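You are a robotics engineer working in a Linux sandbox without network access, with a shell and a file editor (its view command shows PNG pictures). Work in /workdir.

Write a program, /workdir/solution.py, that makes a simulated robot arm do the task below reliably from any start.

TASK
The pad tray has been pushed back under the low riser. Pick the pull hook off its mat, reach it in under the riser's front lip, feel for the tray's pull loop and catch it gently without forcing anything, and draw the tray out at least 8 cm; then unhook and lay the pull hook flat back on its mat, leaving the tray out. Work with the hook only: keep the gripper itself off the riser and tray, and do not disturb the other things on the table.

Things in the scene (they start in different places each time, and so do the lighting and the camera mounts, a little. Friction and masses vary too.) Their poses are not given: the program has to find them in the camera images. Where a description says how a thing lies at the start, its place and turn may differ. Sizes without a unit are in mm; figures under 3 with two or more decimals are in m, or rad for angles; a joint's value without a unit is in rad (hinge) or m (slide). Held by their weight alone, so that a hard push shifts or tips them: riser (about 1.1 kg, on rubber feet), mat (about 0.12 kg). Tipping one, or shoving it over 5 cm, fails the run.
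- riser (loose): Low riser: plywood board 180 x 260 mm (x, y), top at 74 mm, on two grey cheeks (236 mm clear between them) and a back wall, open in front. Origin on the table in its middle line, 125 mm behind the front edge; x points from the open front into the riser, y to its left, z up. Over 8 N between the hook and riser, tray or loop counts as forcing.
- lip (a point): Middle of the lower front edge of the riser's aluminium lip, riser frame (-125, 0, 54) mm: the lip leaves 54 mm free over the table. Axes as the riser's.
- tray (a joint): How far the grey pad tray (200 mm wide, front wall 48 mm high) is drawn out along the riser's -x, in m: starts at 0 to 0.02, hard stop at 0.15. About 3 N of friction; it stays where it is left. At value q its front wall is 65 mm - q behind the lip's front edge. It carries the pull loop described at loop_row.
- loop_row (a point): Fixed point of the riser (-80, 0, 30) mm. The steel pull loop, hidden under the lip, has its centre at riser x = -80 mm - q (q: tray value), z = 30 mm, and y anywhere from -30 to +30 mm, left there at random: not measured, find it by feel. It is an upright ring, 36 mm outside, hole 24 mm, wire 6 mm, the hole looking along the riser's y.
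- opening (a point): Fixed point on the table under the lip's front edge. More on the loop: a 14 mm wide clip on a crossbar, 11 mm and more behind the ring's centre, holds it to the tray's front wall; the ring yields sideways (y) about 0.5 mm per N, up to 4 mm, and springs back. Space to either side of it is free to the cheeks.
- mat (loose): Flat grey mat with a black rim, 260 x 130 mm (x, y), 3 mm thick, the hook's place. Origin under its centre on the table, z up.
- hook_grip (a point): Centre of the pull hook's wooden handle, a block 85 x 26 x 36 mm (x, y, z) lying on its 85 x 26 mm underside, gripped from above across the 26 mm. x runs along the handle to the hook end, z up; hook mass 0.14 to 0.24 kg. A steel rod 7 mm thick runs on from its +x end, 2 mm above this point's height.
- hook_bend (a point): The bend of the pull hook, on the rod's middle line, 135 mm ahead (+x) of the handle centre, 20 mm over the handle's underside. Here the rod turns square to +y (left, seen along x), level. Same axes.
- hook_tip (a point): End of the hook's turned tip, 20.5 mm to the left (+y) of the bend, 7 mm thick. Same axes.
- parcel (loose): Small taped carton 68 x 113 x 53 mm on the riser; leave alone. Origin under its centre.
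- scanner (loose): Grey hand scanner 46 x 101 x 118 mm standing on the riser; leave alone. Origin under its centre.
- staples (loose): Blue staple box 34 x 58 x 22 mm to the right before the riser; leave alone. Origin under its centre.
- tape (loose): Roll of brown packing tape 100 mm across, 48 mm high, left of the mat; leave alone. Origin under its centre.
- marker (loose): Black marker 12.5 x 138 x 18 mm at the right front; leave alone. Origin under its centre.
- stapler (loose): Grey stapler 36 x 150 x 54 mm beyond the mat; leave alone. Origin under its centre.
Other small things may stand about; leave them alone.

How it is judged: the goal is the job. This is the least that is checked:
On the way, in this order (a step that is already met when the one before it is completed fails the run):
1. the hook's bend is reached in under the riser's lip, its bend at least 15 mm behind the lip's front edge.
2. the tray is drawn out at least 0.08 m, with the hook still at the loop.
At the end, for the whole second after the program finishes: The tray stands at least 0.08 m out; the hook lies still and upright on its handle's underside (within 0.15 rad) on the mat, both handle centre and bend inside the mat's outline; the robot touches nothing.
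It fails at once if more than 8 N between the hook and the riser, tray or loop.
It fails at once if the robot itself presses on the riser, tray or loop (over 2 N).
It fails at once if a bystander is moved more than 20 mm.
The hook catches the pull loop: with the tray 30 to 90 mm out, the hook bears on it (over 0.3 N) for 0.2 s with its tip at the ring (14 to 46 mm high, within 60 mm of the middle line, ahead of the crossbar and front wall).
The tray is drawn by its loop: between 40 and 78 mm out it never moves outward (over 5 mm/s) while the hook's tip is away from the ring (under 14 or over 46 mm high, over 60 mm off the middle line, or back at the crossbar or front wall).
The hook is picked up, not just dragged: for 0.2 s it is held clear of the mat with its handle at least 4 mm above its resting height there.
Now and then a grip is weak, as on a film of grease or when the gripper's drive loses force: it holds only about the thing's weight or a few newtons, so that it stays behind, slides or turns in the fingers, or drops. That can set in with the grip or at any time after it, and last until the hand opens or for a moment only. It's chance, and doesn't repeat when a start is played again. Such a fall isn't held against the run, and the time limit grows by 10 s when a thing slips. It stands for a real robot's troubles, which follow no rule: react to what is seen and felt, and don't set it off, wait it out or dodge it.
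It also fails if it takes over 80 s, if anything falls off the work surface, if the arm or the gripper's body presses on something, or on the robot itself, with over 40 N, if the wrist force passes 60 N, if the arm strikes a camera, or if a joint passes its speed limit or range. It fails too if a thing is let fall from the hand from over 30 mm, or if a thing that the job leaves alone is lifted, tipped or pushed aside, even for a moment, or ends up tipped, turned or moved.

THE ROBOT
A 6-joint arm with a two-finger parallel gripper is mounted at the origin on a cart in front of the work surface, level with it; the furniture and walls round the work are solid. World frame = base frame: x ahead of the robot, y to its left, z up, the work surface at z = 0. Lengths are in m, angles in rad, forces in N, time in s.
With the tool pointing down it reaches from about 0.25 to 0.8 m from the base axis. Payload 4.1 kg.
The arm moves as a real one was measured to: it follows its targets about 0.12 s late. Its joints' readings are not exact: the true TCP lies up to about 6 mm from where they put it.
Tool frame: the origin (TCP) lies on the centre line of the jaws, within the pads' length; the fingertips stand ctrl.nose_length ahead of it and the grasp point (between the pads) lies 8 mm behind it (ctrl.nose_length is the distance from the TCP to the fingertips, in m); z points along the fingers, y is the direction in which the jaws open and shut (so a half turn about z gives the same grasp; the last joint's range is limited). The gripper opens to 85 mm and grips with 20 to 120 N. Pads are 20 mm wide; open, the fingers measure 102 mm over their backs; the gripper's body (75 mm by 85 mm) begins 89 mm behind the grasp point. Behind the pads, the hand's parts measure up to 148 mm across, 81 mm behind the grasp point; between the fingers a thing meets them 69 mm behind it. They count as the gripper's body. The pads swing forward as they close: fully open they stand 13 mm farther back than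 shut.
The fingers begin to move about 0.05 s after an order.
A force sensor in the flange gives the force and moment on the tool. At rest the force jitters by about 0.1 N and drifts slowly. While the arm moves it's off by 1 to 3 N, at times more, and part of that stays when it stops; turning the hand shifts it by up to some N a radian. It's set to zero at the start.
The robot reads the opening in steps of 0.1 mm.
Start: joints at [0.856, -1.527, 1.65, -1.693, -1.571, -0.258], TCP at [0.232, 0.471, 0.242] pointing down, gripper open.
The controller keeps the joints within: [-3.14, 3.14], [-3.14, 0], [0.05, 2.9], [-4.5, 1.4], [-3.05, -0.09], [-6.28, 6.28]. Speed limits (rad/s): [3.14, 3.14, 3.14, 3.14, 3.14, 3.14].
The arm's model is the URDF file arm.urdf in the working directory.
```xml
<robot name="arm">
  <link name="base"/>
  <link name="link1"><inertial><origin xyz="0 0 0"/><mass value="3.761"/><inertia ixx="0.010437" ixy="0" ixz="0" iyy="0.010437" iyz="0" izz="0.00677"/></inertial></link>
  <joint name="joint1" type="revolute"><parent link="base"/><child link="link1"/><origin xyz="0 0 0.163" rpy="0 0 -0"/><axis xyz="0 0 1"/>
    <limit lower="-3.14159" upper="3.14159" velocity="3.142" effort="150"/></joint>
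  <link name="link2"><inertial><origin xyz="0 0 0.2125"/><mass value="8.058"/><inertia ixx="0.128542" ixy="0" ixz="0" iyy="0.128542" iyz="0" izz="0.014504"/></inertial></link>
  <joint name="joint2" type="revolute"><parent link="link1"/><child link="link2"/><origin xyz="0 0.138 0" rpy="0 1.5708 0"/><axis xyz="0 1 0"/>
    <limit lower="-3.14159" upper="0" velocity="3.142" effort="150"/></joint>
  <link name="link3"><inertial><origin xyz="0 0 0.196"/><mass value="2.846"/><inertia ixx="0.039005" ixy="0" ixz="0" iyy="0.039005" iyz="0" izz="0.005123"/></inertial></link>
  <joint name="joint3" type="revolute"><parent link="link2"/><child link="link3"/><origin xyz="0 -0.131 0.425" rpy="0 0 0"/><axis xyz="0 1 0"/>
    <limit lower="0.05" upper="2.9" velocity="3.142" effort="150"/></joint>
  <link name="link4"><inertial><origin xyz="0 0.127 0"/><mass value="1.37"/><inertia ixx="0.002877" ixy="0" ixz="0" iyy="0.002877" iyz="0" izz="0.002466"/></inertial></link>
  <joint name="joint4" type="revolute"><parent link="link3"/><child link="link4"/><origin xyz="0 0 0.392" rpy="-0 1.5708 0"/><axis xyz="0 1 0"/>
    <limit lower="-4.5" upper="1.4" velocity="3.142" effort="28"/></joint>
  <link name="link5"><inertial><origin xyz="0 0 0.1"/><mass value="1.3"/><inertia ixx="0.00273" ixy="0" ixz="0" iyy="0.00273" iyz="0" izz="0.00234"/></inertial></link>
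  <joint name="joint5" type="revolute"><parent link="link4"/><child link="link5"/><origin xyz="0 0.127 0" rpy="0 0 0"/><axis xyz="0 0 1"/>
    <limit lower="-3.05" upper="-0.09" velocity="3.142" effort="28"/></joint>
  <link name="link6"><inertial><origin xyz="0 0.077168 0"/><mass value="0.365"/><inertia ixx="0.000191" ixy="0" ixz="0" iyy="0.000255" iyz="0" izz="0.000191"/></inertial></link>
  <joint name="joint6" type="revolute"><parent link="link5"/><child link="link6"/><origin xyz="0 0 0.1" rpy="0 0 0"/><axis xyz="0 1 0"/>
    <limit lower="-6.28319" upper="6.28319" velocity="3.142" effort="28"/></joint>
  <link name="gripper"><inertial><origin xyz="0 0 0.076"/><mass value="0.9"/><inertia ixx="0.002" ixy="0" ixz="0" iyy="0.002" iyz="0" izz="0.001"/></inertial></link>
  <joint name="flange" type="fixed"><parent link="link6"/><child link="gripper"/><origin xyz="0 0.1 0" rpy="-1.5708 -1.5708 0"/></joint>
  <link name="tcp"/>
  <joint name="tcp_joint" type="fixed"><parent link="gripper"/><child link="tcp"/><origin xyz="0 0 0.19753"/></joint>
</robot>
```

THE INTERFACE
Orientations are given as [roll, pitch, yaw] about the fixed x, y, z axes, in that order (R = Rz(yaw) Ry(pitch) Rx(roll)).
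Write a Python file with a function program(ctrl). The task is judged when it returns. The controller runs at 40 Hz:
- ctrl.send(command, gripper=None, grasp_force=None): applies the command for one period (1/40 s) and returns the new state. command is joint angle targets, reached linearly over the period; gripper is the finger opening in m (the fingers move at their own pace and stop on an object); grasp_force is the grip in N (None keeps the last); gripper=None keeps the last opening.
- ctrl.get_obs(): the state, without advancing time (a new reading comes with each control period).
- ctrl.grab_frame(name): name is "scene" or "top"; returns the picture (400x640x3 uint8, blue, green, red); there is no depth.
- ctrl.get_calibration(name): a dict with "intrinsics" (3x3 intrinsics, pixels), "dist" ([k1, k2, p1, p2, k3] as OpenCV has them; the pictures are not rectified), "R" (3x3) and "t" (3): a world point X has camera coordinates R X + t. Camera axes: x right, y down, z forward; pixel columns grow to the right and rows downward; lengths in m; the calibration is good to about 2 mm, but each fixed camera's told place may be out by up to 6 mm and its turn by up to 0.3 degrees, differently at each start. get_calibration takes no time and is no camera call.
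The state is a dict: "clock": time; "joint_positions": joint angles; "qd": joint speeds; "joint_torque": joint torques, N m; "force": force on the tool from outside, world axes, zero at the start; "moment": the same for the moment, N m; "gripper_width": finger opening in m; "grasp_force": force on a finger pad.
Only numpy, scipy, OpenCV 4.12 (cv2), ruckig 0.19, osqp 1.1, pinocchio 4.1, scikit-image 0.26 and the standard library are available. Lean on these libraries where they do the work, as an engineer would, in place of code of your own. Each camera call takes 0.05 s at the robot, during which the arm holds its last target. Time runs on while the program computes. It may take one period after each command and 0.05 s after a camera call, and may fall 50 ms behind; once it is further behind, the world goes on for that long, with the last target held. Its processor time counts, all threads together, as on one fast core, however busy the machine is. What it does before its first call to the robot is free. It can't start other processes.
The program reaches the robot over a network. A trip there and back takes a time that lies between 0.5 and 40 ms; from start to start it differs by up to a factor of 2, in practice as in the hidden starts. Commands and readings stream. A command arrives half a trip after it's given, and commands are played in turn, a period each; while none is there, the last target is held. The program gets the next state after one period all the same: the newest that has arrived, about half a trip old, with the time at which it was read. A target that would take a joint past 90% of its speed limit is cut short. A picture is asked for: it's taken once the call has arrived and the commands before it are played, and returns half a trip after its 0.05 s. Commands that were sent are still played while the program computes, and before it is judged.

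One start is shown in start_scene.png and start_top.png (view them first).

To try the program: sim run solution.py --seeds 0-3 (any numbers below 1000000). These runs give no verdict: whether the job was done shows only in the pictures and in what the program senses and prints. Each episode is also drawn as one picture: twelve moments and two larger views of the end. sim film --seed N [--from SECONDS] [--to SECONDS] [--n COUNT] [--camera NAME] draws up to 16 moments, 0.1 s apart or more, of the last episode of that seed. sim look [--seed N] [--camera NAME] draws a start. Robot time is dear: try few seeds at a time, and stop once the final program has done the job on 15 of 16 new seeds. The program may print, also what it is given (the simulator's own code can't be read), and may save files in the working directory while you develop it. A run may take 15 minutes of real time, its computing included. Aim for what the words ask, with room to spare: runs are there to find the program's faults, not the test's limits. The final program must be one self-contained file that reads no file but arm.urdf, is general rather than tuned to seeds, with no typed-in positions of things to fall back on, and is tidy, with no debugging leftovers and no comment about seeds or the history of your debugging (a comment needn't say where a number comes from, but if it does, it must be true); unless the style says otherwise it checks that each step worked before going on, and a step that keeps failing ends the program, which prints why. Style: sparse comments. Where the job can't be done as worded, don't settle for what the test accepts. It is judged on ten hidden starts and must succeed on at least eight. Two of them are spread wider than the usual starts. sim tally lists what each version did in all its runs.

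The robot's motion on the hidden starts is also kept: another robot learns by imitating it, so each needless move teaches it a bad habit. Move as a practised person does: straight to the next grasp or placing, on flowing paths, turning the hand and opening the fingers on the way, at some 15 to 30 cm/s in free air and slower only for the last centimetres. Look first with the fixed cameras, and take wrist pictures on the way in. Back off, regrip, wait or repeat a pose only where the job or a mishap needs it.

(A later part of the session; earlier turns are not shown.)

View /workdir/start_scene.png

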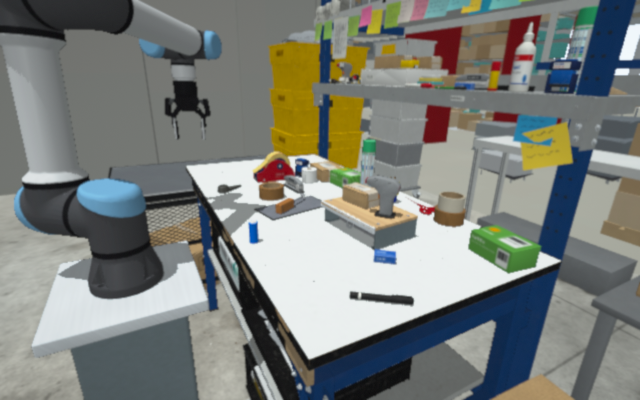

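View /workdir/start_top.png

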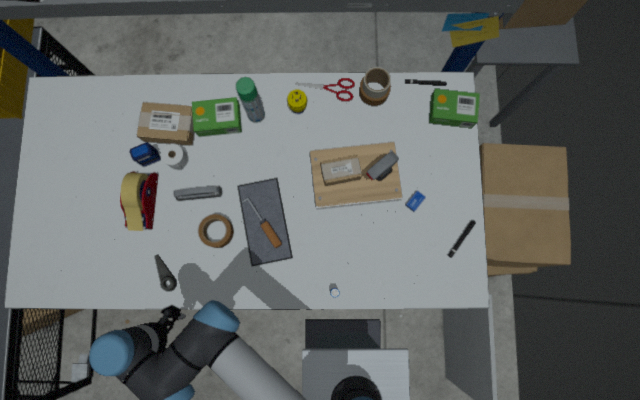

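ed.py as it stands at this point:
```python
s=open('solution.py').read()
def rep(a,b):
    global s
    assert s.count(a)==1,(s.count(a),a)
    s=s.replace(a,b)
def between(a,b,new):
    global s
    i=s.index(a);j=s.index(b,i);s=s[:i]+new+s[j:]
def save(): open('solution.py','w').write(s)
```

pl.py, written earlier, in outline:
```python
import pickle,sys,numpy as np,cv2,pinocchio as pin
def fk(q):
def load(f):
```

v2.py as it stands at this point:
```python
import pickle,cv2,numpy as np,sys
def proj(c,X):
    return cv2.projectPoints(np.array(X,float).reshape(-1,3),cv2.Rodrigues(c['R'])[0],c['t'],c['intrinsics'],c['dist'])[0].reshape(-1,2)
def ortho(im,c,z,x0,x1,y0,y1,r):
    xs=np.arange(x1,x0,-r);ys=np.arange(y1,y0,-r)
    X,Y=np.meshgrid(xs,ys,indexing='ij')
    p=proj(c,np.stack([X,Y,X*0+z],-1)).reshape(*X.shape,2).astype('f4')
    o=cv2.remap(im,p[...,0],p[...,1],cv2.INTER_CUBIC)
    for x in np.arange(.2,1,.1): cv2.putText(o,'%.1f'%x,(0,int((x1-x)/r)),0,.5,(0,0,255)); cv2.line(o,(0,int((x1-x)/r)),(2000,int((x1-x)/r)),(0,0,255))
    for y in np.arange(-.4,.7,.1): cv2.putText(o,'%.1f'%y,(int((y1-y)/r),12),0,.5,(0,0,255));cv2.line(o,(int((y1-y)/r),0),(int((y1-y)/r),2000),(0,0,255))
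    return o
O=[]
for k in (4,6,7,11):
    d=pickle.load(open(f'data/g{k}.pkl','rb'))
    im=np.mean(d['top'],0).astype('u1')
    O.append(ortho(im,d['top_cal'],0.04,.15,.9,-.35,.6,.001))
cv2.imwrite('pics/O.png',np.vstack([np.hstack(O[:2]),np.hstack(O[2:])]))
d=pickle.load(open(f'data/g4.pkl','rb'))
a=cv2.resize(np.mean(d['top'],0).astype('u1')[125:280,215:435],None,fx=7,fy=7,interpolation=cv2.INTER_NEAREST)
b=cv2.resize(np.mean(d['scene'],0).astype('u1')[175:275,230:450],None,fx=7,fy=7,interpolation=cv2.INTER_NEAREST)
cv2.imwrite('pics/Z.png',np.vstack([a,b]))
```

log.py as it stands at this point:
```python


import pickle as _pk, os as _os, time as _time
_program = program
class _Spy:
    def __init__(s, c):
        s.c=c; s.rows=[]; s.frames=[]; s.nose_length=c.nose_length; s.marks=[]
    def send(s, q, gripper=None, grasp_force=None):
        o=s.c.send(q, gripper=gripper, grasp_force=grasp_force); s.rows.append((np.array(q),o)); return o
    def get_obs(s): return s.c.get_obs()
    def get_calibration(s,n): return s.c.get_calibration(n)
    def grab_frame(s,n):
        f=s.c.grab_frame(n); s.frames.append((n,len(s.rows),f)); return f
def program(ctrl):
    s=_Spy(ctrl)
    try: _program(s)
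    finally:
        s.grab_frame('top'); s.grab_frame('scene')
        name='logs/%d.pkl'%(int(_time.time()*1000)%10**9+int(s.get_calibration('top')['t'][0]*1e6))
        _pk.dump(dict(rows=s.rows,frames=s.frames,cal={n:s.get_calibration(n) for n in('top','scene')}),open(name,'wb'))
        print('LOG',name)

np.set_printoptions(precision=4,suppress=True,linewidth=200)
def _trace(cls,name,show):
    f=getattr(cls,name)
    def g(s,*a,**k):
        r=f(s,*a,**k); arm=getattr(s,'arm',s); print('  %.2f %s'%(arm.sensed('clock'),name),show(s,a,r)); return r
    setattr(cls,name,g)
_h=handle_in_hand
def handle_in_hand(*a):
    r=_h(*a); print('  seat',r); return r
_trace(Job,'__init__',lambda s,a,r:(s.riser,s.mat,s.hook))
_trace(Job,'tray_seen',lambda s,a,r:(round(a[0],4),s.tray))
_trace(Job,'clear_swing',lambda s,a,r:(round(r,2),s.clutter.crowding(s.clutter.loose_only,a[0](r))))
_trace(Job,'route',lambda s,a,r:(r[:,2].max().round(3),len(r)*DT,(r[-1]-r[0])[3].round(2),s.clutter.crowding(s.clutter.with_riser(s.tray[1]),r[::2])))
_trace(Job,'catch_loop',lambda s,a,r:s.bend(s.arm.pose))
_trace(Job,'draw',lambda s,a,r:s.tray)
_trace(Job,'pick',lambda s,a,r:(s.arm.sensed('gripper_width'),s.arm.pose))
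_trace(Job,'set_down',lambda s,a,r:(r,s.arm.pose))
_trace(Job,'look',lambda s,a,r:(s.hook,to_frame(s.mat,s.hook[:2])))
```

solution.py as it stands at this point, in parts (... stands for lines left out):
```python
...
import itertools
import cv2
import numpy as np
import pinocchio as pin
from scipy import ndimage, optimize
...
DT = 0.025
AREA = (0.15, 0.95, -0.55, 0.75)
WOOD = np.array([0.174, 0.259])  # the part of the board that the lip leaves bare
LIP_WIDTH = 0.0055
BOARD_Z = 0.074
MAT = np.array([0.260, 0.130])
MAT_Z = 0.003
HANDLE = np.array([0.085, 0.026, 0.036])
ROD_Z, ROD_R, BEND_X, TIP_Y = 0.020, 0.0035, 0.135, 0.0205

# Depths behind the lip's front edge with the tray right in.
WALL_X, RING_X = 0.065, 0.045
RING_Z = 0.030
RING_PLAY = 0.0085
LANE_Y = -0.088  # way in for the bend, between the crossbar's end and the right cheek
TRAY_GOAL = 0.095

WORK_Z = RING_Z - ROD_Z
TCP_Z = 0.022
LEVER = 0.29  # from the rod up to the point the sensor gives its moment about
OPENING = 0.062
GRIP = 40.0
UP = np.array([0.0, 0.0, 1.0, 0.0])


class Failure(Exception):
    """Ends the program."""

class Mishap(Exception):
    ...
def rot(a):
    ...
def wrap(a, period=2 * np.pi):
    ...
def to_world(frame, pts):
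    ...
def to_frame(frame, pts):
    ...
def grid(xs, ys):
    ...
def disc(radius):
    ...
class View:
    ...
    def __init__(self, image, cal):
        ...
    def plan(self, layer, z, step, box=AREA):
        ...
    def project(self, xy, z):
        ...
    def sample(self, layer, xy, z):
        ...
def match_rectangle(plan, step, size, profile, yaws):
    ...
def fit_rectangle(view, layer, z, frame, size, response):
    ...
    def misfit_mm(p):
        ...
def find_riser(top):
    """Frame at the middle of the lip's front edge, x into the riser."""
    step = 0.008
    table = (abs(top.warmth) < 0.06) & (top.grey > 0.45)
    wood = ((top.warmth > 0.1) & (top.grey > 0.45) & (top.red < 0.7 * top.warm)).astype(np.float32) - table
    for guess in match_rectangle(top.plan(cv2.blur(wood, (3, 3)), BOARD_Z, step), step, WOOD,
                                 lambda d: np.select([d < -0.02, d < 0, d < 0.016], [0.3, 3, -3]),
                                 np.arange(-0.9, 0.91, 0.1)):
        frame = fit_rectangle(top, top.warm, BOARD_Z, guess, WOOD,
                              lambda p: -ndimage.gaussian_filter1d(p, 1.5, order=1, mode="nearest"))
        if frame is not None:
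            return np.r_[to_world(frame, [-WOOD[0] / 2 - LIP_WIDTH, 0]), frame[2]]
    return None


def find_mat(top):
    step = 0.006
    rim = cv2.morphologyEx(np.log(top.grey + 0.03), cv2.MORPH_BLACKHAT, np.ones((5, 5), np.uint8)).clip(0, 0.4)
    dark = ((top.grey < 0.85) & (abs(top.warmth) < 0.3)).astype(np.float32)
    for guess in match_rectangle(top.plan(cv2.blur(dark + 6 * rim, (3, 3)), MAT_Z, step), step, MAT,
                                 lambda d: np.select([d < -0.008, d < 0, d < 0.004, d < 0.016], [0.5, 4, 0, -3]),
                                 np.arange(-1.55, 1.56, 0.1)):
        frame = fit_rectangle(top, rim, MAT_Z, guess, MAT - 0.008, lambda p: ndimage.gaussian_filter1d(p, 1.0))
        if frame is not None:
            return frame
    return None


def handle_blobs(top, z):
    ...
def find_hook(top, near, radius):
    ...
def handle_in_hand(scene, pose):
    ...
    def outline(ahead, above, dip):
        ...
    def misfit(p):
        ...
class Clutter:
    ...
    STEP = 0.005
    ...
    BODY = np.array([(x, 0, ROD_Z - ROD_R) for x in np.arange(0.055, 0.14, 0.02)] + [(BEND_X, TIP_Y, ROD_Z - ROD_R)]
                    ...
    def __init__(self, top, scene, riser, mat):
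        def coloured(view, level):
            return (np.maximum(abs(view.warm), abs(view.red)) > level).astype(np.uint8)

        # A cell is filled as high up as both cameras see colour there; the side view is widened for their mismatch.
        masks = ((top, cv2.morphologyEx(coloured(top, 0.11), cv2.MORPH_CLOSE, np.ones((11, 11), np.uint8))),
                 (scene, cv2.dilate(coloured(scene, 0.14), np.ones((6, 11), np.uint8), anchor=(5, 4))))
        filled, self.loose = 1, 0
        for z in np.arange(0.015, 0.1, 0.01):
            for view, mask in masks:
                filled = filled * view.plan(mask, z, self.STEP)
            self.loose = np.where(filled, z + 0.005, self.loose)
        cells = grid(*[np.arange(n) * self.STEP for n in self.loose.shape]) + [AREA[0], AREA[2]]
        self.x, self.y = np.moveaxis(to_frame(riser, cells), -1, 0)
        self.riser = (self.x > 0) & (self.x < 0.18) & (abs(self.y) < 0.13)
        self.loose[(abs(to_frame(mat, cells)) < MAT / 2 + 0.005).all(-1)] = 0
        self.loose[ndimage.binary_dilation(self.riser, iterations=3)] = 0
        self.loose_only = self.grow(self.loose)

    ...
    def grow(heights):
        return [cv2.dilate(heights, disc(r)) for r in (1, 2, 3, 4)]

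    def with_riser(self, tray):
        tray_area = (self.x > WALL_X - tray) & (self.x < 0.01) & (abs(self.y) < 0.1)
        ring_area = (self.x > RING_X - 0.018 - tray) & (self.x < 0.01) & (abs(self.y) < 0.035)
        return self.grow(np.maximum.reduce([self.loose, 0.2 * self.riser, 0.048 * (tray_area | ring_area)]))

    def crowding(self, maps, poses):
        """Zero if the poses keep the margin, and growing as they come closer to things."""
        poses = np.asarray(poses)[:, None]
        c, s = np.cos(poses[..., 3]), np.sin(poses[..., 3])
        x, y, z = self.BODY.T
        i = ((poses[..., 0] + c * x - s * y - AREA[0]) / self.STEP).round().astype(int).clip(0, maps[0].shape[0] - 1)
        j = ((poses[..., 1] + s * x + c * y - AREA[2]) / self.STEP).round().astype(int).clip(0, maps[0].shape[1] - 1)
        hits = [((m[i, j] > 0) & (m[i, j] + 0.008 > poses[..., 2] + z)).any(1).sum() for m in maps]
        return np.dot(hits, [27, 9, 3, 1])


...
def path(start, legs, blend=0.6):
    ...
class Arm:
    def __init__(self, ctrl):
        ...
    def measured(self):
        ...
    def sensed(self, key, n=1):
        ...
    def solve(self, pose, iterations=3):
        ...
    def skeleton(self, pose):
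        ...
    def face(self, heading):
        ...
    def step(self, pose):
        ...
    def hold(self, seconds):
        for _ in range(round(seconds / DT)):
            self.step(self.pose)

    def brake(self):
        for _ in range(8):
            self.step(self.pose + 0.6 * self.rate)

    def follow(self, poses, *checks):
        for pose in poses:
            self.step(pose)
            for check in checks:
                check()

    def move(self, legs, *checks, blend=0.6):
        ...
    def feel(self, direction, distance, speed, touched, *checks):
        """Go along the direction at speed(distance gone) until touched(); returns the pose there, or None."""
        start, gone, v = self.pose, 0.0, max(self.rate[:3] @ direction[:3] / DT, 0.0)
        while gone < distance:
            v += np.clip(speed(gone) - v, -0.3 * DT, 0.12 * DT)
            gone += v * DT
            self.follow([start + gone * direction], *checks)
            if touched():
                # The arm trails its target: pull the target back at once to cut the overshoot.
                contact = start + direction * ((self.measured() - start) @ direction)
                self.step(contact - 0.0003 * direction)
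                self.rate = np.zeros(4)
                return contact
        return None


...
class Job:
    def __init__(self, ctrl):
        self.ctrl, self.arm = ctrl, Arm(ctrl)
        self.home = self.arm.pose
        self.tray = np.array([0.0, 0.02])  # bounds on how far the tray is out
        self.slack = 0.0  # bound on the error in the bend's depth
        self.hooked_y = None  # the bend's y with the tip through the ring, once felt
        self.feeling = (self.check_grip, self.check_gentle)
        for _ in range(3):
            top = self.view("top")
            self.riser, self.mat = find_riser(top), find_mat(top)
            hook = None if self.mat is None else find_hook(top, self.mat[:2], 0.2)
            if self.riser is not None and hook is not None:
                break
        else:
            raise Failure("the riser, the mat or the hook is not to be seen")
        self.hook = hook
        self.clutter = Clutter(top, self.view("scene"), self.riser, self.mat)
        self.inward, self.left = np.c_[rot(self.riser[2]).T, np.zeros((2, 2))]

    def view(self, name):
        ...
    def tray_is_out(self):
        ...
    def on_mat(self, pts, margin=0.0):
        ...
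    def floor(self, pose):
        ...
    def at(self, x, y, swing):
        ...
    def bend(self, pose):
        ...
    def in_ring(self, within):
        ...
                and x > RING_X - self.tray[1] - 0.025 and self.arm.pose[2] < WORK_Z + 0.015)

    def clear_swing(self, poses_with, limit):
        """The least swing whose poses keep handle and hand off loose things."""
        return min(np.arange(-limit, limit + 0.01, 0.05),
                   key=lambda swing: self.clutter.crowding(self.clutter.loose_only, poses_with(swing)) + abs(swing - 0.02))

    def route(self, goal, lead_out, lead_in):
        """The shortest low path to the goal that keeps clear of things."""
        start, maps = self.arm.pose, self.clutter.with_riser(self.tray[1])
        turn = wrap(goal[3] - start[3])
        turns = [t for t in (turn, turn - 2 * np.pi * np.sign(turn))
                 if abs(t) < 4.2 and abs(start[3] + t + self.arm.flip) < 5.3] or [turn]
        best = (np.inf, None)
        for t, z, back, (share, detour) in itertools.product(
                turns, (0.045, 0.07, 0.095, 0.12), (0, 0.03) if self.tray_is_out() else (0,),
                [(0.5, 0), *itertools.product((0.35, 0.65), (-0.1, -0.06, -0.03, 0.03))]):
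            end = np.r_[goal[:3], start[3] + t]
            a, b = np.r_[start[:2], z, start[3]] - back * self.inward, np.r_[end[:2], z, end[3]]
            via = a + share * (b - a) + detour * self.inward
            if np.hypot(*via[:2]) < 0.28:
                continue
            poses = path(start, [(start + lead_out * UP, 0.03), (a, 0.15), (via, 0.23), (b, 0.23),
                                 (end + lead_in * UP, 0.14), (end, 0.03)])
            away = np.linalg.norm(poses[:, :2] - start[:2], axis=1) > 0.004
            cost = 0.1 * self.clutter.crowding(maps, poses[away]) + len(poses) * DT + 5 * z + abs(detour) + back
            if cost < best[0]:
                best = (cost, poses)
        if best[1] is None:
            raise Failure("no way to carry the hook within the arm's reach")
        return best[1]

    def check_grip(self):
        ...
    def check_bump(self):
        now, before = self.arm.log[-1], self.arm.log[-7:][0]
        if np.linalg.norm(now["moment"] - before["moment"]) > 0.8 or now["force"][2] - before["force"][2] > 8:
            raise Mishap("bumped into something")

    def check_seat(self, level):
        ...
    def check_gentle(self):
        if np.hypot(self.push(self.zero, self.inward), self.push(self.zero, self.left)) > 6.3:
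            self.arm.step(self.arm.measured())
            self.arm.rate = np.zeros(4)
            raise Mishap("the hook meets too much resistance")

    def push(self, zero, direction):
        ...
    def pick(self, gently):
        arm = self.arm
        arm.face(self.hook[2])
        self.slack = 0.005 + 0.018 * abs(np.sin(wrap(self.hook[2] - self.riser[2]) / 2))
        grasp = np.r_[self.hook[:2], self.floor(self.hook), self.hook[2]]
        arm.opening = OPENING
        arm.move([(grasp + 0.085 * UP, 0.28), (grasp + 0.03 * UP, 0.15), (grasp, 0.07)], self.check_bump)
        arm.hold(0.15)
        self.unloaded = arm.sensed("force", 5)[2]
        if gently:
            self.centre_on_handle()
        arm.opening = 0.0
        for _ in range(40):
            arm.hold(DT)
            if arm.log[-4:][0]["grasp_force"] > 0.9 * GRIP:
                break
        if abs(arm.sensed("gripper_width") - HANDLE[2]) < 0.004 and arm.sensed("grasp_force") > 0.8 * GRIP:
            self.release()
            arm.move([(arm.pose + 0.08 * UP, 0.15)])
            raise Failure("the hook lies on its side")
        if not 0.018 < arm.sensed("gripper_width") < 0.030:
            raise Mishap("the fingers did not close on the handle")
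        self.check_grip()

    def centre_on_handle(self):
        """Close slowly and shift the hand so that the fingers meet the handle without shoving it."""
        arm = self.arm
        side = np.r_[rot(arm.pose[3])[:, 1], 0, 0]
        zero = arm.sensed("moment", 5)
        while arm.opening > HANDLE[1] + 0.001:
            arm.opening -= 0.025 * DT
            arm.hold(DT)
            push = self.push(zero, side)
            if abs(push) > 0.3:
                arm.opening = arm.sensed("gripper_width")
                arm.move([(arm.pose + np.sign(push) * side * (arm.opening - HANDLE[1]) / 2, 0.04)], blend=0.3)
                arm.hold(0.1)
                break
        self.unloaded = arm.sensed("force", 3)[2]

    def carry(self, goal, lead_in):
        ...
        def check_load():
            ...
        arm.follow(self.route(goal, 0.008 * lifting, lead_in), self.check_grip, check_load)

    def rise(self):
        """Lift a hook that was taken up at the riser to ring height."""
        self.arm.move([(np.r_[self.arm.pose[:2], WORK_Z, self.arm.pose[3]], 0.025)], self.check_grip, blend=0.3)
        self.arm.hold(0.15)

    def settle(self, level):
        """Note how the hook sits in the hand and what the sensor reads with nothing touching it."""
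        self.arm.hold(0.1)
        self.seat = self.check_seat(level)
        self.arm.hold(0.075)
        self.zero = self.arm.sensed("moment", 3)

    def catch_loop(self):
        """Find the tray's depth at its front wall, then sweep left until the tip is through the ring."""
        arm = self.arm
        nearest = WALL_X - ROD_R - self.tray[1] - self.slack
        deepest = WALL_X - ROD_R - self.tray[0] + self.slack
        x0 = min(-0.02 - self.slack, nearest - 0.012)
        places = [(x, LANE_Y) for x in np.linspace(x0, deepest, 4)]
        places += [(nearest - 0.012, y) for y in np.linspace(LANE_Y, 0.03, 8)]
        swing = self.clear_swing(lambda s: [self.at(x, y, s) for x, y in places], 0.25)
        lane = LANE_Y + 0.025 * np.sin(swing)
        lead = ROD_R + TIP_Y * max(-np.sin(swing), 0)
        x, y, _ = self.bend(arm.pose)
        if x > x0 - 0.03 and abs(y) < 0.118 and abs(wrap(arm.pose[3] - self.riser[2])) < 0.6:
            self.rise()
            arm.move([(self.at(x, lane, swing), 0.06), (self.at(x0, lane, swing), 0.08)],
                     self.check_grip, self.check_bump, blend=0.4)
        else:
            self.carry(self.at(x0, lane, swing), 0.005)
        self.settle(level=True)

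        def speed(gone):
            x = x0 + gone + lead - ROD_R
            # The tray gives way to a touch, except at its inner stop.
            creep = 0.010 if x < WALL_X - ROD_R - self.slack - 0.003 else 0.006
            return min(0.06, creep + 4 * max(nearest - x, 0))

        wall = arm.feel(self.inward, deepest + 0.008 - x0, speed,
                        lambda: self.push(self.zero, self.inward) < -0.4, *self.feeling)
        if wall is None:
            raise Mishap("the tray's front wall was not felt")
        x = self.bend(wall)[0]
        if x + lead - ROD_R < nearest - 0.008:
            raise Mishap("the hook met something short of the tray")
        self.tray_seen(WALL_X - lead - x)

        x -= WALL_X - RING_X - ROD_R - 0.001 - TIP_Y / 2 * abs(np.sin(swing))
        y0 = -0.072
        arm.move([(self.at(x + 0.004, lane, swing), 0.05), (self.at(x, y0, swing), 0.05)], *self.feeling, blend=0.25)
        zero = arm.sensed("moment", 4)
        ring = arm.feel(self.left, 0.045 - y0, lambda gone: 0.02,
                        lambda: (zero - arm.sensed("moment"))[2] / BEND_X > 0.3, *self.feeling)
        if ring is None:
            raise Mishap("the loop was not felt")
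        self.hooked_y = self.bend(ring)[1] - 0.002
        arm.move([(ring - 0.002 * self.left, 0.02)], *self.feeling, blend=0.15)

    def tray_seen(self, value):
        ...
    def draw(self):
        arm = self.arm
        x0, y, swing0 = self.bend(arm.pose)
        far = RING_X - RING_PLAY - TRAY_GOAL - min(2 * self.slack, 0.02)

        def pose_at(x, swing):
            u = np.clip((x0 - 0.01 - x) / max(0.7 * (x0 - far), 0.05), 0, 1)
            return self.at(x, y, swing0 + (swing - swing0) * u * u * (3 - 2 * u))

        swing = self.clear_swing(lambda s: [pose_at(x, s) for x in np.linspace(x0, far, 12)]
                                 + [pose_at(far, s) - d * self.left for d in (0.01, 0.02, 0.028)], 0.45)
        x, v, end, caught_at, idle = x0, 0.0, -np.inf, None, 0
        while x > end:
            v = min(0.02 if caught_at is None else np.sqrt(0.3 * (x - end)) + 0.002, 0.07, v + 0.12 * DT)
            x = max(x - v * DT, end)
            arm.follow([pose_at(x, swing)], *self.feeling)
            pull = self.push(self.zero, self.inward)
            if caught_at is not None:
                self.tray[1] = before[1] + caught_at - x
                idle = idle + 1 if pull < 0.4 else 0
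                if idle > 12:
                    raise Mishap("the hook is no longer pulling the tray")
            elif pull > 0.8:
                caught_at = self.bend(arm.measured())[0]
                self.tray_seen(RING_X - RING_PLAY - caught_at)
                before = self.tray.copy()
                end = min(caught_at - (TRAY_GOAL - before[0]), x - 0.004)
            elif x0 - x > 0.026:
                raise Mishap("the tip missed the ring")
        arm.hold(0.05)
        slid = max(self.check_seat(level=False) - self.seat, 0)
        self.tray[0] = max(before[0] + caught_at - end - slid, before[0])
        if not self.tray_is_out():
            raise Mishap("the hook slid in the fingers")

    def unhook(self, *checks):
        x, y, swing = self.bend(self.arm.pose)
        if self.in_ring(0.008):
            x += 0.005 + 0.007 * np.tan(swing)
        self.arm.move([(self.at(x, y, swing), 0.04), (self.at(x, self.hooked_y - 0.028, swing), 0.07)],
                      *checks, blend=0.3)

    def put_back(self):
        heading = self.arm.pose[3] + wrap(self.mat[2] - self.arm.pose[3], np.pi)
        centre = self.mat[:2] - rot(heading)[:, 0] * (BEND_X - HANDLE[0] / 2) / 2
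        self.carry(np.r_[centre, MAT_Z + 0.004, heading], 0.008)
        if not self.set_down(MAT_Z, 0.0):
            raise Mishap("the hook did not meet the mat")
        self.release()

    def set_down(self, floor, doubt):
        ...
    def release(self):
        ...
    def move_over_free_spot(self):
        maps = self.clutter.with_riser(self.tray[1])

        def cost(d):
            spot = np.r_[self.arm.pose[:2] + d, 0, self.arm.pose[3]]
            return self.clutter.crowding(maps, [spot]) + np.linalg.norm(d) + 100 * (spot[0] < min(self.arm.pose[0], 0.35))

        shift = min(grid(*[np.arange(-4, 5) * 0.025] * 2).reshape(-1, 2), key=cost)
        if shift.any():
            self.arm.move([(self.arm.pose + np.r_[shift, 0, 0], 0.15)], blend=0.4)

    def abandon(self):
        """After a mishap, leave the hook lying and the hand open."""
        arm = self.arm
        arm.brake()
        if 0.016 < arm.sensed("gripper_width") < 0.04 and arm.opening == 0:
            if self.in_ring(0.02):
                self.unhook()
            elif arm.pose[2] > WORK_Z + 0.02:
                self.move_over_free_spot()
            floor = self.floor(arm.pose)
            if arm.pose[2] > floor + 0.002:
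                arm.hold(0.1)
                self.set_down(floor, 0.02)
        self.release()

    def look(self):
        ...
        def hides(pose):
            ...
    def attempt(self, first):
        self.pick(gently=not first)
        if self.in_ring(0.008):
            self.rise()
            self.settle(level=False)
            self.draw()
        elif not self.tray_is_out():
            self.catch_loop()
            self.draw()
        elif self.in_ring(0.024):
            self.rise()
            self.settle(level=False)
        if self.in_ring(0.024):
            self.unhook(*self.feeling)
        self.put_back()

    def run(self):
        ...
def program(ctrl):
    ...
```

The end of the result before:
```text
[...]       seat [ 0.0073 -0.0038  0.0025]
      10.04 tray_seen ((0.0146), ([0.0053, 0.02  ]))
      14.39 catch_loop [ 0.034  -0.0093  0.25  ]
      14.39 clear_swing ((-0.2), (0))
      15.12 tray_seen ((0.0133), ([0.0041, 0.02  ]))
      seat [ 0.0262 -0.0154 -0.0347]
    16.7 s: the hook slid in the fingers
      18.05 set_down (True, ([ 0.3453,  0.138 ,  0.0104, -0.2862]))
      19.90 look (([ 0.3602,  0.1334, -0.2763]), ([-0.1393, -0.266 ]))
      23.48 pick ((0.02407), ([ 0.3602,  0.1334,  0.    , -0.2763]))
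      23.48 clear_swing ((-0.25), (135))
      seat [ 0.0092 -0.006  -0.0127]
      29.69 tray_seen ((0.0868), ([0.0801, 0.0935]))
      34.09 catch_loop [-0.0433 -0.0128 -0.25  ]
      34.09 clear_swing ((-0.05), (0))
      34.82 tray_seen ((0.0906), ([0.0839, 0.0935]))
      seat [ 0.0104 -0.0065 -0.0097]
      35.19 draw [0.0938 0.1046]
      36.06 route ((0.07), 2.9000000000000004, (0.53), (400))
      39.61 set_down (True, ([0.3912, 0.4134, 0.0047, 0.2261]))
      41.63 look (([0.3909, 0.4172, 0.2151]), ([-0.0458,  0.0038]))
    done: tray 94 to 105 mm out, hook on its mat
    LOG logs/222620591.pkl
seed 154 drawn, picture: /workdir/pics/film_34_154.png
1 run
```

```bash
cd /workdir; python3 pl.py logs/222463674.pkl 21 27; cp pics/P.png pics/P1.png; python3 pl.py logs/222571441.pkl 3 16; python3 audit.py $(grep -o 'logs/.*pkl' inj.txt)
```

View /workdir/pics/P1.png

View /workdir/pics/P.png

```text
logs/222463674.pkl riser moved [ 0.2 -0.3  3.7] mat [-0.   0.  -0.3] glue moved [0.4 0.1] gap handle 68 fingers 98 peakF 7.2
logs/222571441.pkl riser moved [ 0.7  0.2 -0.3] mat [-0.   0.  -0.1] glue moved [0.1 0.1] gap handle 58 fingers 84 peakF 15.5
logs/222620591.pkl riser moved [ 0.9  0.1 -1.6] mat [-0.2 -0.  -0.2] glue moved [-5.9 -0. ] gap handle 3 fingers 0 peakF 6.3
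```

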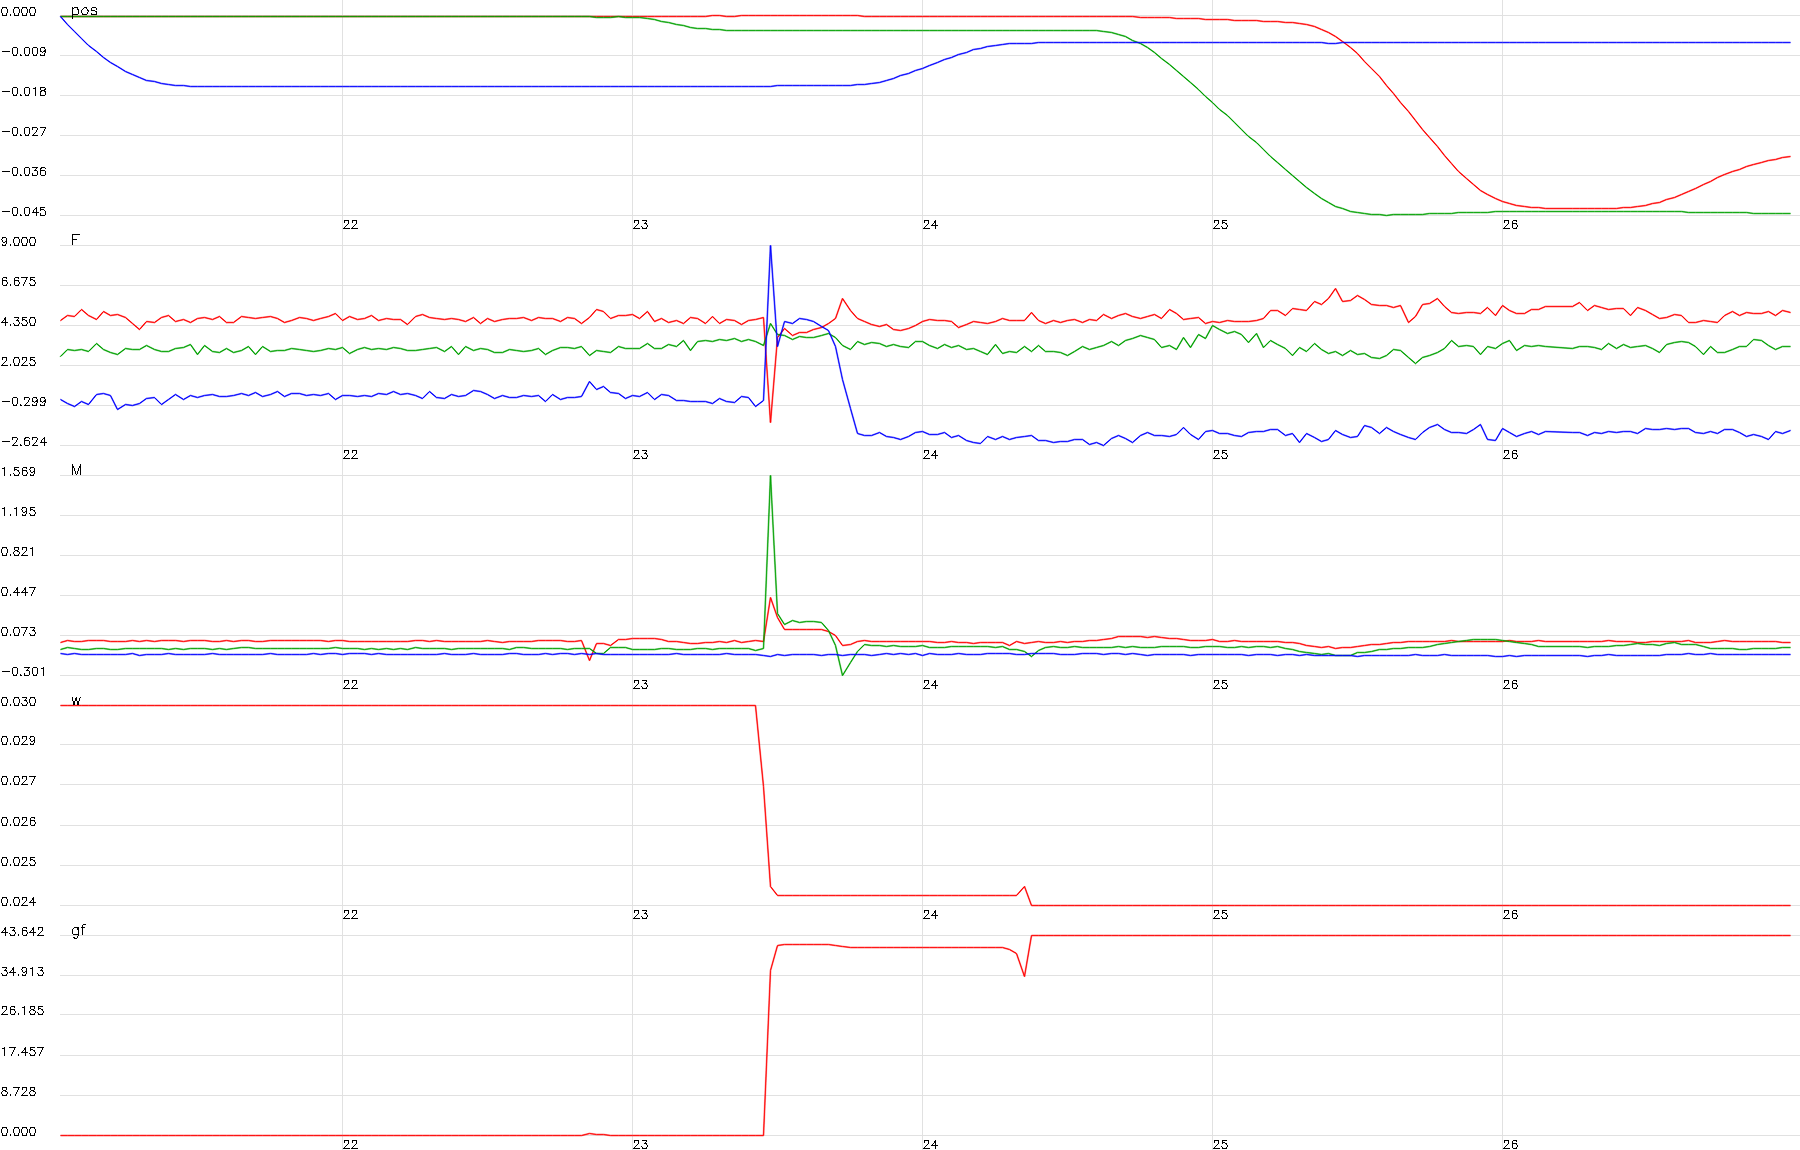

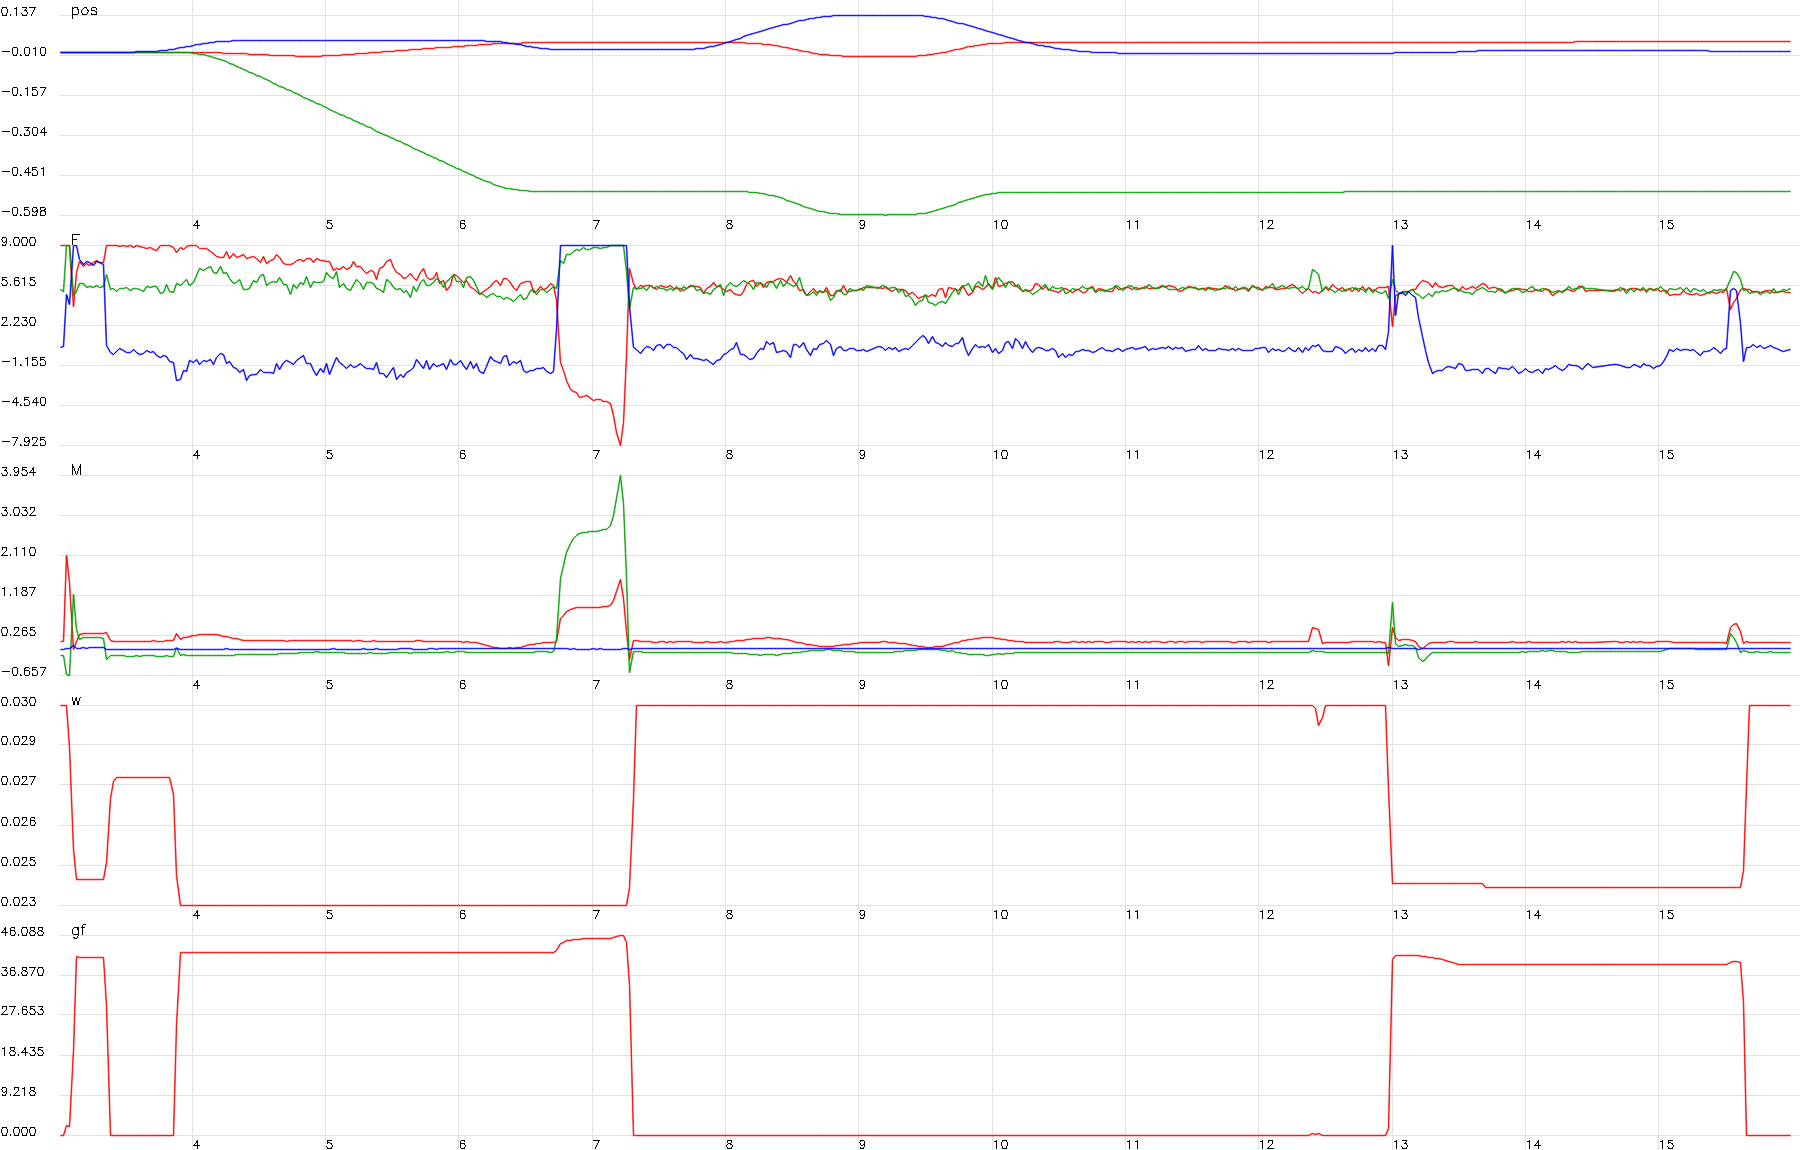

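```bash
cd /workdir; python3 - <<'E'
from ed import *
rep("GRIP = 40.0","GRIP = 30.0")
rep("""    def follow(self""","""    def recoil(self):
        \"\"\"The arm trails its target: pull the target back at once to cut the overshoot.\"\"\"
        self.step(self.measured())
        self.rate = np.zeros(4)

    def follow(self""")
between("                # The arm trails its target","        return None\n\n\n# ---------------------------------------------------------------- the job","""                contact = start + direction * ((self.measured() - start) @ direction)
                self.recoil(contact - 0.0003 * direction)
                return contact
""")
rep("    def recoil(self):","    def recoil(self, pose=None):");rep("        self.step(self.measured())\n        self.rate","        self.step(self.measured() if pose is None else pose)\n        self.rate")
rep("""            self.arm.step(self.arm.measured())
            self.arm.rate = np.zeros(4)
""","            self.arm.recoil()\n")
rep("""            raise Mishap("bumped""","""            self.arm.recoil()
            raise Mishap("bumped""")
between("    def settle","    def catch_loop","")
rep("""        self.settle(level=True)
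""","""        arm.hold(0.1)
        self.seat = self.check_seat(level=True)
        arm.hold(0.075)
        self.zero, self.caught = arm.sensed("moment", 3), False
""")
rep("""            self.settle(level=False)
            self.draw()""","""            self.seat = self.check_seat(level=False)
            self.draw()""")
rep("""            self.rise()
            self.settle(level=False)
""","            self.rise()\n")
rep("        if self.in_ring(0.008):\n            self.rise()","        if self.caught and self.in_ring(0.01):\n            self.rise()")
rep("        self.feeling =","        self.caught = False\n        self.feeling =")
rep("""                caught_at = self.bend(arm.measured())[0]
""","""                self.caught, caught_at = True, self.bend(arm.measured())[0]
""")
rep("""                raise Mishap("the tip missed""","""                self.caught = False
                raise Mishap("the tip missed""")
rep("""            raise Mishap("the hook met something short""","""            self.tray[1] = WALL_X - lead - x
            raise Mishap("the hook met something short""")
rep("for x, y in places], 0.25)","for x, y in places], 0.25 if self.tray[0] < 0.03 else 0.4)")
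between("    def unhook","    def put_back",'''    def unhook(self, aside, *checks):
        """Ease the tip off the ring's wire and slide it to the right of its hooked place."""
        x, y, swing = self.bend(self.arm.pose)
        if self.in_ring(0.008):
            x += 0.005 + 0.007 * np.tan(swing)
        self.arm.move([(self.at(x, y, swing), 0.04), (self.at(x, self.hooked_y - aside, swing), 0.07)],
                      *checks, blend=0.3)

''')
rep("self.unhook(*self.feeling)","self.unhook(UNHOOK, *self.feeling)")
rep("for d in (0.01, 0.02, 0.028)]","for d in np.linspace(0, UNHOOK, 4)]")
rep("TRAY_GOAL = 0.095\n","TRAY_GOAL = 0.095\nUNHOOK = 0.028\n")
between("            if self.in_ring(0.02):","        self.release()\n\n    def look",'''            stay_in = self.caught and self.in_ring(0.008)
            if self.in_ring(0.02):
                self.unhook(0.001 if stay_in else UNHOOK)
            elif arm.pose[2] > WORK_Z + 0.02:
                self.move_over_free_spot()
            # With its tip in the ring the hook comes to rest on the wire, a little above the table.
            floor = 0.007 if stay_in else self.floor(arm.pose)
            if arm.pose[2] > floor + 0.002:
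                arm.hold(0.1)
                self.set_down(floor, 0.02)
''')
rep('''"""After a mishap, leave the hook lying and the hand open."""''','''"""After a mishap, leave the hook lying, still in the ring if it had caught, and the hand open."""''')
save()
E
cat > mock.py <<'E'
import solution as S,numpy as np,pickle,sys,io,contextlib
from pl import M,D,I,pin
np.set_printoptions(precision=3,suppress=True,linewidth=200)
g=pickle.load(open('data/g4.pkl','rb'));G=np.array([.321,.06])
class C:
    def __init__(s,r,m,h,q,ry):
        s.r,s.m,s.h,s.q,s.ry=r,m,h,q,ry;s.o=dict(g['obs']);s.held=None;s.gap=[];s.hk=False;s.Q=[]
    def get_obs(s): return s.o
    def get_calibration(s,n): return g[n+'_cal']
    def grab_frame(s,n): return g[n][0]
    def send(s,q,gripper=None,grasp_force=None):
        s.Q.append(q);pin.framesForwardKinematics(M,D,q);T=D.oMf[I];p=T.translation;yaw=np.arctan2(T.rotation[1,0],T.rotation[0,0]);F=np.zeros(3);Mz=0;fz=0
        if gripper==0:
            if s.held is None: s.held=round((yaw-s.h[2])/np.pi)*np.pi
            s.h=np.r_[p[:2],yaw-s.held];b=S.to_frame(s.r,S.to_world(s.h,[.135,0]));fz=-2+(10 if p[2]<.0248 else 0);sw=S.wrap(s.h[2]-s.r[2])
            if p[2]<.036 and abs(b[1])<.12:
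                if b[0]+.0035+.0205*max(-np.sin(sw),0)>.065-s.q: F[0]=-2
                if b[1]>s.ry-.0065 and b[0]>0: F[1]=-1;Mz=-.13
                if b[1]>s.ry-.0065 and b[0]>0: s.hk=True
                if s.hk and b[1]>s.ry-.02 and b[0]<=.0365-s.q+1e-4: s.q=.0365-b[0];F[0]=3
        else: s.held=None
        x,y=abs(S.to_frame(np.r_[p[:2],yaw],G))
        def box(hx,hy,z): return np.hypot(max(np.hypot(max(x-hx,0),max(y-hy,0))-.013,0),max(p[2]+z-.065,0))
        s.gap.append(min(box(.0425,.013,-.022),box(.012,.022,-.011),box(.015,.04,.025)))
        f=S.rot(s.r[2])@F[:2]
        s.o=dict(clock=s.o['clock']+.025,joint_positions=q,force=np.r_[f,fz],moment=np.array([f[1]*.29,-f[0]*.29,Mz]),gripper_width=.024 if gripper==0 else gripper or .085,grasp_force=S.GRIP*(gripper==0));return s.o
ini=S.Clutter.__init__;real=(S.find_riser,S.find_mat);v=S.View(g['top'][0],g['top_cal']);r0=real[0](v);m0=real[1](v)
base=S.Clutter(v,S.View(g['scene'][0],g['scene_cal']),r0,m0);L=np.zeros_like(base.loose);L[28:42,115:130]=base.loose[28:42,115:130]
def cinit(s,top,scene,riser,mat):
    cells=S.grid(*[np.arange(n)*.005 for n in L.shape])+[S.AREA[0],S.AREA[2]]
    s.x,s.y=np.moveaxis(S.to_frame(riser,cells),-1,0);s.riser=(s.x>0)&(s.x<.18)&(abs(s.y)<.13);s.loose=L;s.loose_only=s.grow(L)
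S.Clutter.__init__=cinit;S.handle_in_hand=lambda *a:np.zeros(3)
rng=np.random.default_rng(int(sys.argv[1]));R=[]
for n in range(int(sys.argv[2])):
    r=rng.uniform([.49,-.03,-.2],[.58,.16,.2]);m=np.r_[rng.uniform(.41,.58),rng.uniform(max(r[1]+.24,.2),.48),rng.uniform(-.33,.33)]
    hd=m[2]+rng.uniform(-.5,.5)+np.pi*(rng.random()<.3);h=np.r_[m[:2]-.04*S.rot(hd)[:,0],S.wrap(hd)]
    c=C(r,m,h,rng.uniform(0,.02),rng.uniform(-.03,.03))
    S.find_riser=lambda t:r;S.find_mat=lambda t:m;S.find_hook=lambda *a:c.h
    b=io.StringIO()
    with contextlib.redirect_stdout(b): S.program(c)
    Q=np.array(c.Q);R.append((min(c.gap),np.argmin(c.gap)*.025,len(c.gap)*.025,r,round(c.ry,3),b.getvalue().strip(),abs(np.diff(Q,axis=0)).max()/.025,abs(Q[:,5]).max(),Q[:,2].max()))
R.sort(key=lambda x:x[0])
for x in R[:10]: print('%.3f t=%.1f/%.1f'%x[:3],*x[3:6])
print('gap quantiles',np.percentile([x[0] for x in R],[1,5,10,25,50]),'max qd,q6,q3',np.max([x[6:] for x in R],0))
for x in R:
    if not x[5].startswith('done'): print('BAD',x)
E
time python3 mock.py 0 300
```

```text
0.000 t=18.6/25.1 [0.54  0.083 0.139] 0.02 done: tray 95 to 111 mm out, hook on its mat
0.000 t=15.8/24.8 [0.507 0.07  0.009] 0.005 done: tray 95 to 104 mm out, hook on its mat
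0.000 t=15.7/23.8 [ 0.506  0.044 -0.175] 0.016 done: tray 95 to 106 mm out, hook on its mat
0.000 t=22.2/28.6 [0.527 0.087 0.078] 0.012 done: tray 95 to 115 mm out, hook on its mat
0.000 t=17.2/23.5 [0.522 0.08  0.011] 0.006 done: tray 95 to 107 mm out, hook on its mat
0.000 t=17.2/26.2 [0.491 0.107 0.071] -0.019 done: tray 95 to 104 mm out, hook on its mat
0.000 t=17.8/25.7 [ 0.501  0.087 -0.092] -0.006 done: tray 95 to 115 mm out, hook on its mat
0.000 t=20.3/28.4 [ 0.517  0.083 -0.058] -0.02 done: tray 95 to 115 mm out, hook on its mat
0.000 t=6.5/27.7 [ 0.491  0.127 -0.002] -0.014 done: tray 95 to 115 mm out, hook on its mat
0.000 t=6.7/24.8 [ 0.518  0.114 -0.086] -0.001 done: tray 95 to 110 mm out, hook on its mat
gap quantiles [0.    0.    0.    0.012 0.02 ] max qd,q6,q3 [2.181 4.311 2.596]

real	1m8.549s
user	1m8.198s
sys	0m0.364s
```

```bash
cd /workdir; python3 - <<'E'
from ed import *
between("        self.loose_only = self.grow","    def crowding",'''        self.loose = self.grow(self.loose)

    @staticmethod
    def grow(heights):
        return [cv2.dilate(heights, disc(r)) for r in (1, 2, 3, 4)]

    def riser_maps(self, tray, ring_y):
        ring_span = abs(self.y) < 0.035 if ring_y is None else abs(self.y - ring_y) < 0.005
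        parts = (self.x > WALL_X - tray) & (abs(self.y) < 0.1) | (self.x > RING_X - 0.018 - tray) & ring_span
        return self.grow(np.maximum(0.2 * self.riser, 0.048 * (parts & (self.x < 0.01))))

''')
rep("self.clutter.loose_only","self.clutter.loose")
rep("        start, maps = self.arm.pose, self.clutter.with_riser(self.tray[1])\n","        start, crowding = self.arm.pose, self.crowding()\n")
rep("0.1 * self.clutter.crowding(maps, poses[away])","0.1 * crowding(poses[away])")
rep("        maps = self.clutter.with_riser(self.tray[1])\n","        crowding = self.crowding()\n")
rep("self.clutter.crowding(maps, [spot])","crowding([spot])")
rep("    def route(self",'''    def crowding(self):
        """A function that tells how close poses come to the loose things, the riser and the tray as it now stands."""
        riser = self.clutter.riser_maps(self.tray[1], self.hooked_y + 0.0085 if self.caught else None)
        return lambda poses: 3 * self.clutter.crowding(self.clutter.loose, poses) + self.clutter.crowding(riser, poses)

    def route(self''')
save()
t=open('log.py').read().replace("loose_only","loose").replace("s.clutter.crowding(s.clutter.with_riser(s.tray[1]),r[::2])","s.clutter.crowding(s.clutter.loose,r)");open('log.py','w').write(t)
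t=open('mock.py').read().replace("s.loose=L;s.loose_only=s.grow(L)","s.loose=s.grow(L)").replace("L=np.zeros_like(base.loose);L[28:42,115:130]=base.loose[28:42,115:130]","L=np.zeros((160,260));L[np.linalg.norm(S.grid(np.arange(160)*.005+.15,np.arange(260)*.005-.55)-G,axis=-1)<.0145]=.08")
t=t.replace("        s.Q.append(q);","        f=sys._getframe();s.ph.append([n for n in (x.name for x in __import__('traceback').StackSummary.extract(__import__('traceback').walk_stack(f),lookup_lines=False)) if n in('carry','catch_loop','draw','unhook','put_back','look','pick')]);s.Q.append(q);").replace("s.Q=[]","s.Q=[];s.ph=[]").replace("b.getvalue().strip(),","b.getvalue().strip()[:4]+str(c.ph[np.argmin(c.gap)])+str(np.round(SW[-2:],2)),").replace("R[:10]","R[:24]")
t=t.replace("rng=np","SW=[];_c=S.Job.clear_swing\ndef _cs(*a):\n    SW.append(_c(*a));return SW[-1]\nS.Job.clear_swing=_cs\nrng=np")
open('mock.py','w').write(t)
E
time python3 mock.py 0 300
```

```text
0.000 t=5.0/22.3 [ 0.521  0.159 -0.074] 0.015 done['carry', 'catch_loop'][-0.1 -0. ]
0.000 t=15.9/24.7 [0.507 0.07  0.009] 0.005 done['draw'][0.25 0.35]
0.000 t=15.7/23.5 [ 0.506  0.044 -0.175] 0.016 done['draw'][ 0.25 -0.45]
0.000 t=5.1/23.6 [ 0.508  0.148 -0.162] 0.005 done['carry', 'catch_loop'][-0.05 -0.  ]
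0.000 t=22.1/28.9 [0.527 0.087 0.078] 0.012 done['unhook'][ 0.1  -0.45]
0.000 t=17.2/23.9 [0.522 0.08  0.011] 0.006 done['unhook'][ 0.15 -0.45]
0.000 t=17.2/26.2 [0.491 0.107 0.071] -0.019 done['draw'][0.25 0.45]
0.000 t=5.4/24.4 [ 0.515  0.148 -0.19 ] 0.015 done['carry', 'catch_loop'][-0.1 -0. ]
0.000 t=17.9/25.7 [ 0.501  0.087 -0.092] -0.006 done['draw'][ 0.25 -0.45]
0.000 t=20.3/28.4 [ 0.517  0.083 -0.058] -0.02 done['draw'][0.25 0.45]
0.000 t=5.9/27.1 [ 0.491  0.127 -0.002] -0.014 done['carry', 'catch_loop'][-0.25 -0.4 ]
0.000 t=6.7/24.8 [ 0.518  0.114 -0.086] -0.001 done['carry', 'catch_loop'][ 0.2 -0.4]
0.000 t=16.4/25.3 [ 0.5    0.078 -0.162] -0.027 done['draw'][0.25 0.45]
0.000 t=20.9/27.7 [0.521 0.101 0.195] 0.028 done['unhook'][ 0.15 -0.45]
0.000 t=18.1/27.3 [ 0.496  0.074 -0.111] -0.022 done['draw'][0.25 0.45]
0.000 t=5.4/24.9 [ 0.516  0.123 -0.125] 0.017 done['carry', 'catch_loop'][-0.25 -0.15]
0.000 t=5.0/24.9 [ 0.494  0.095 -0.195] -0.007 done['carry', 'catch_loop'][-0.25 -0.35]
0.000 t=5.5/26.2 [0.497 0.155 0.029] -0.016 done['carry', 'catch_loop'][-0.2  -0.25]
0.000 t=5.5/27.2 [ 0.515  0.125 -0.073] 0.017 done['carry', 'catch_loop'][-0.25 -0.2 ]
0.000 t=4.9/25.2 [ 0.496  0.076 -0.193] 0.014 done['carry', 'catch_loop'][-0.2 -0.3]
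0.000 t=6.7/23.0 [ 0.499  0.132 -0.028] -0.0 done['carry', 'catch_loop'][ 0.25 -0.45]
0.000 t=6.8/27.8 [0.5   0.149 0.137] 0.03 done['carry', 'catch_loop'][ 0.2  -0.25]
0.000 t=5.9/26.3 [ 0.492  0.158 -0.082] 0.028 done['carry', 'catch_loop'][-0.1 -0. ]
0.000 t=14.6/22.9 [0.501 0.133 0.088] -0.016 done['draw'][ 0.25 -0.4 ]
gap quantiles [0.    0.    0.    0.012 0.024] max qd,q6,q3 [2.181 4.311 2.596]

real	1m24.853s
user	1m24.058s
sys	0m0.577s
```

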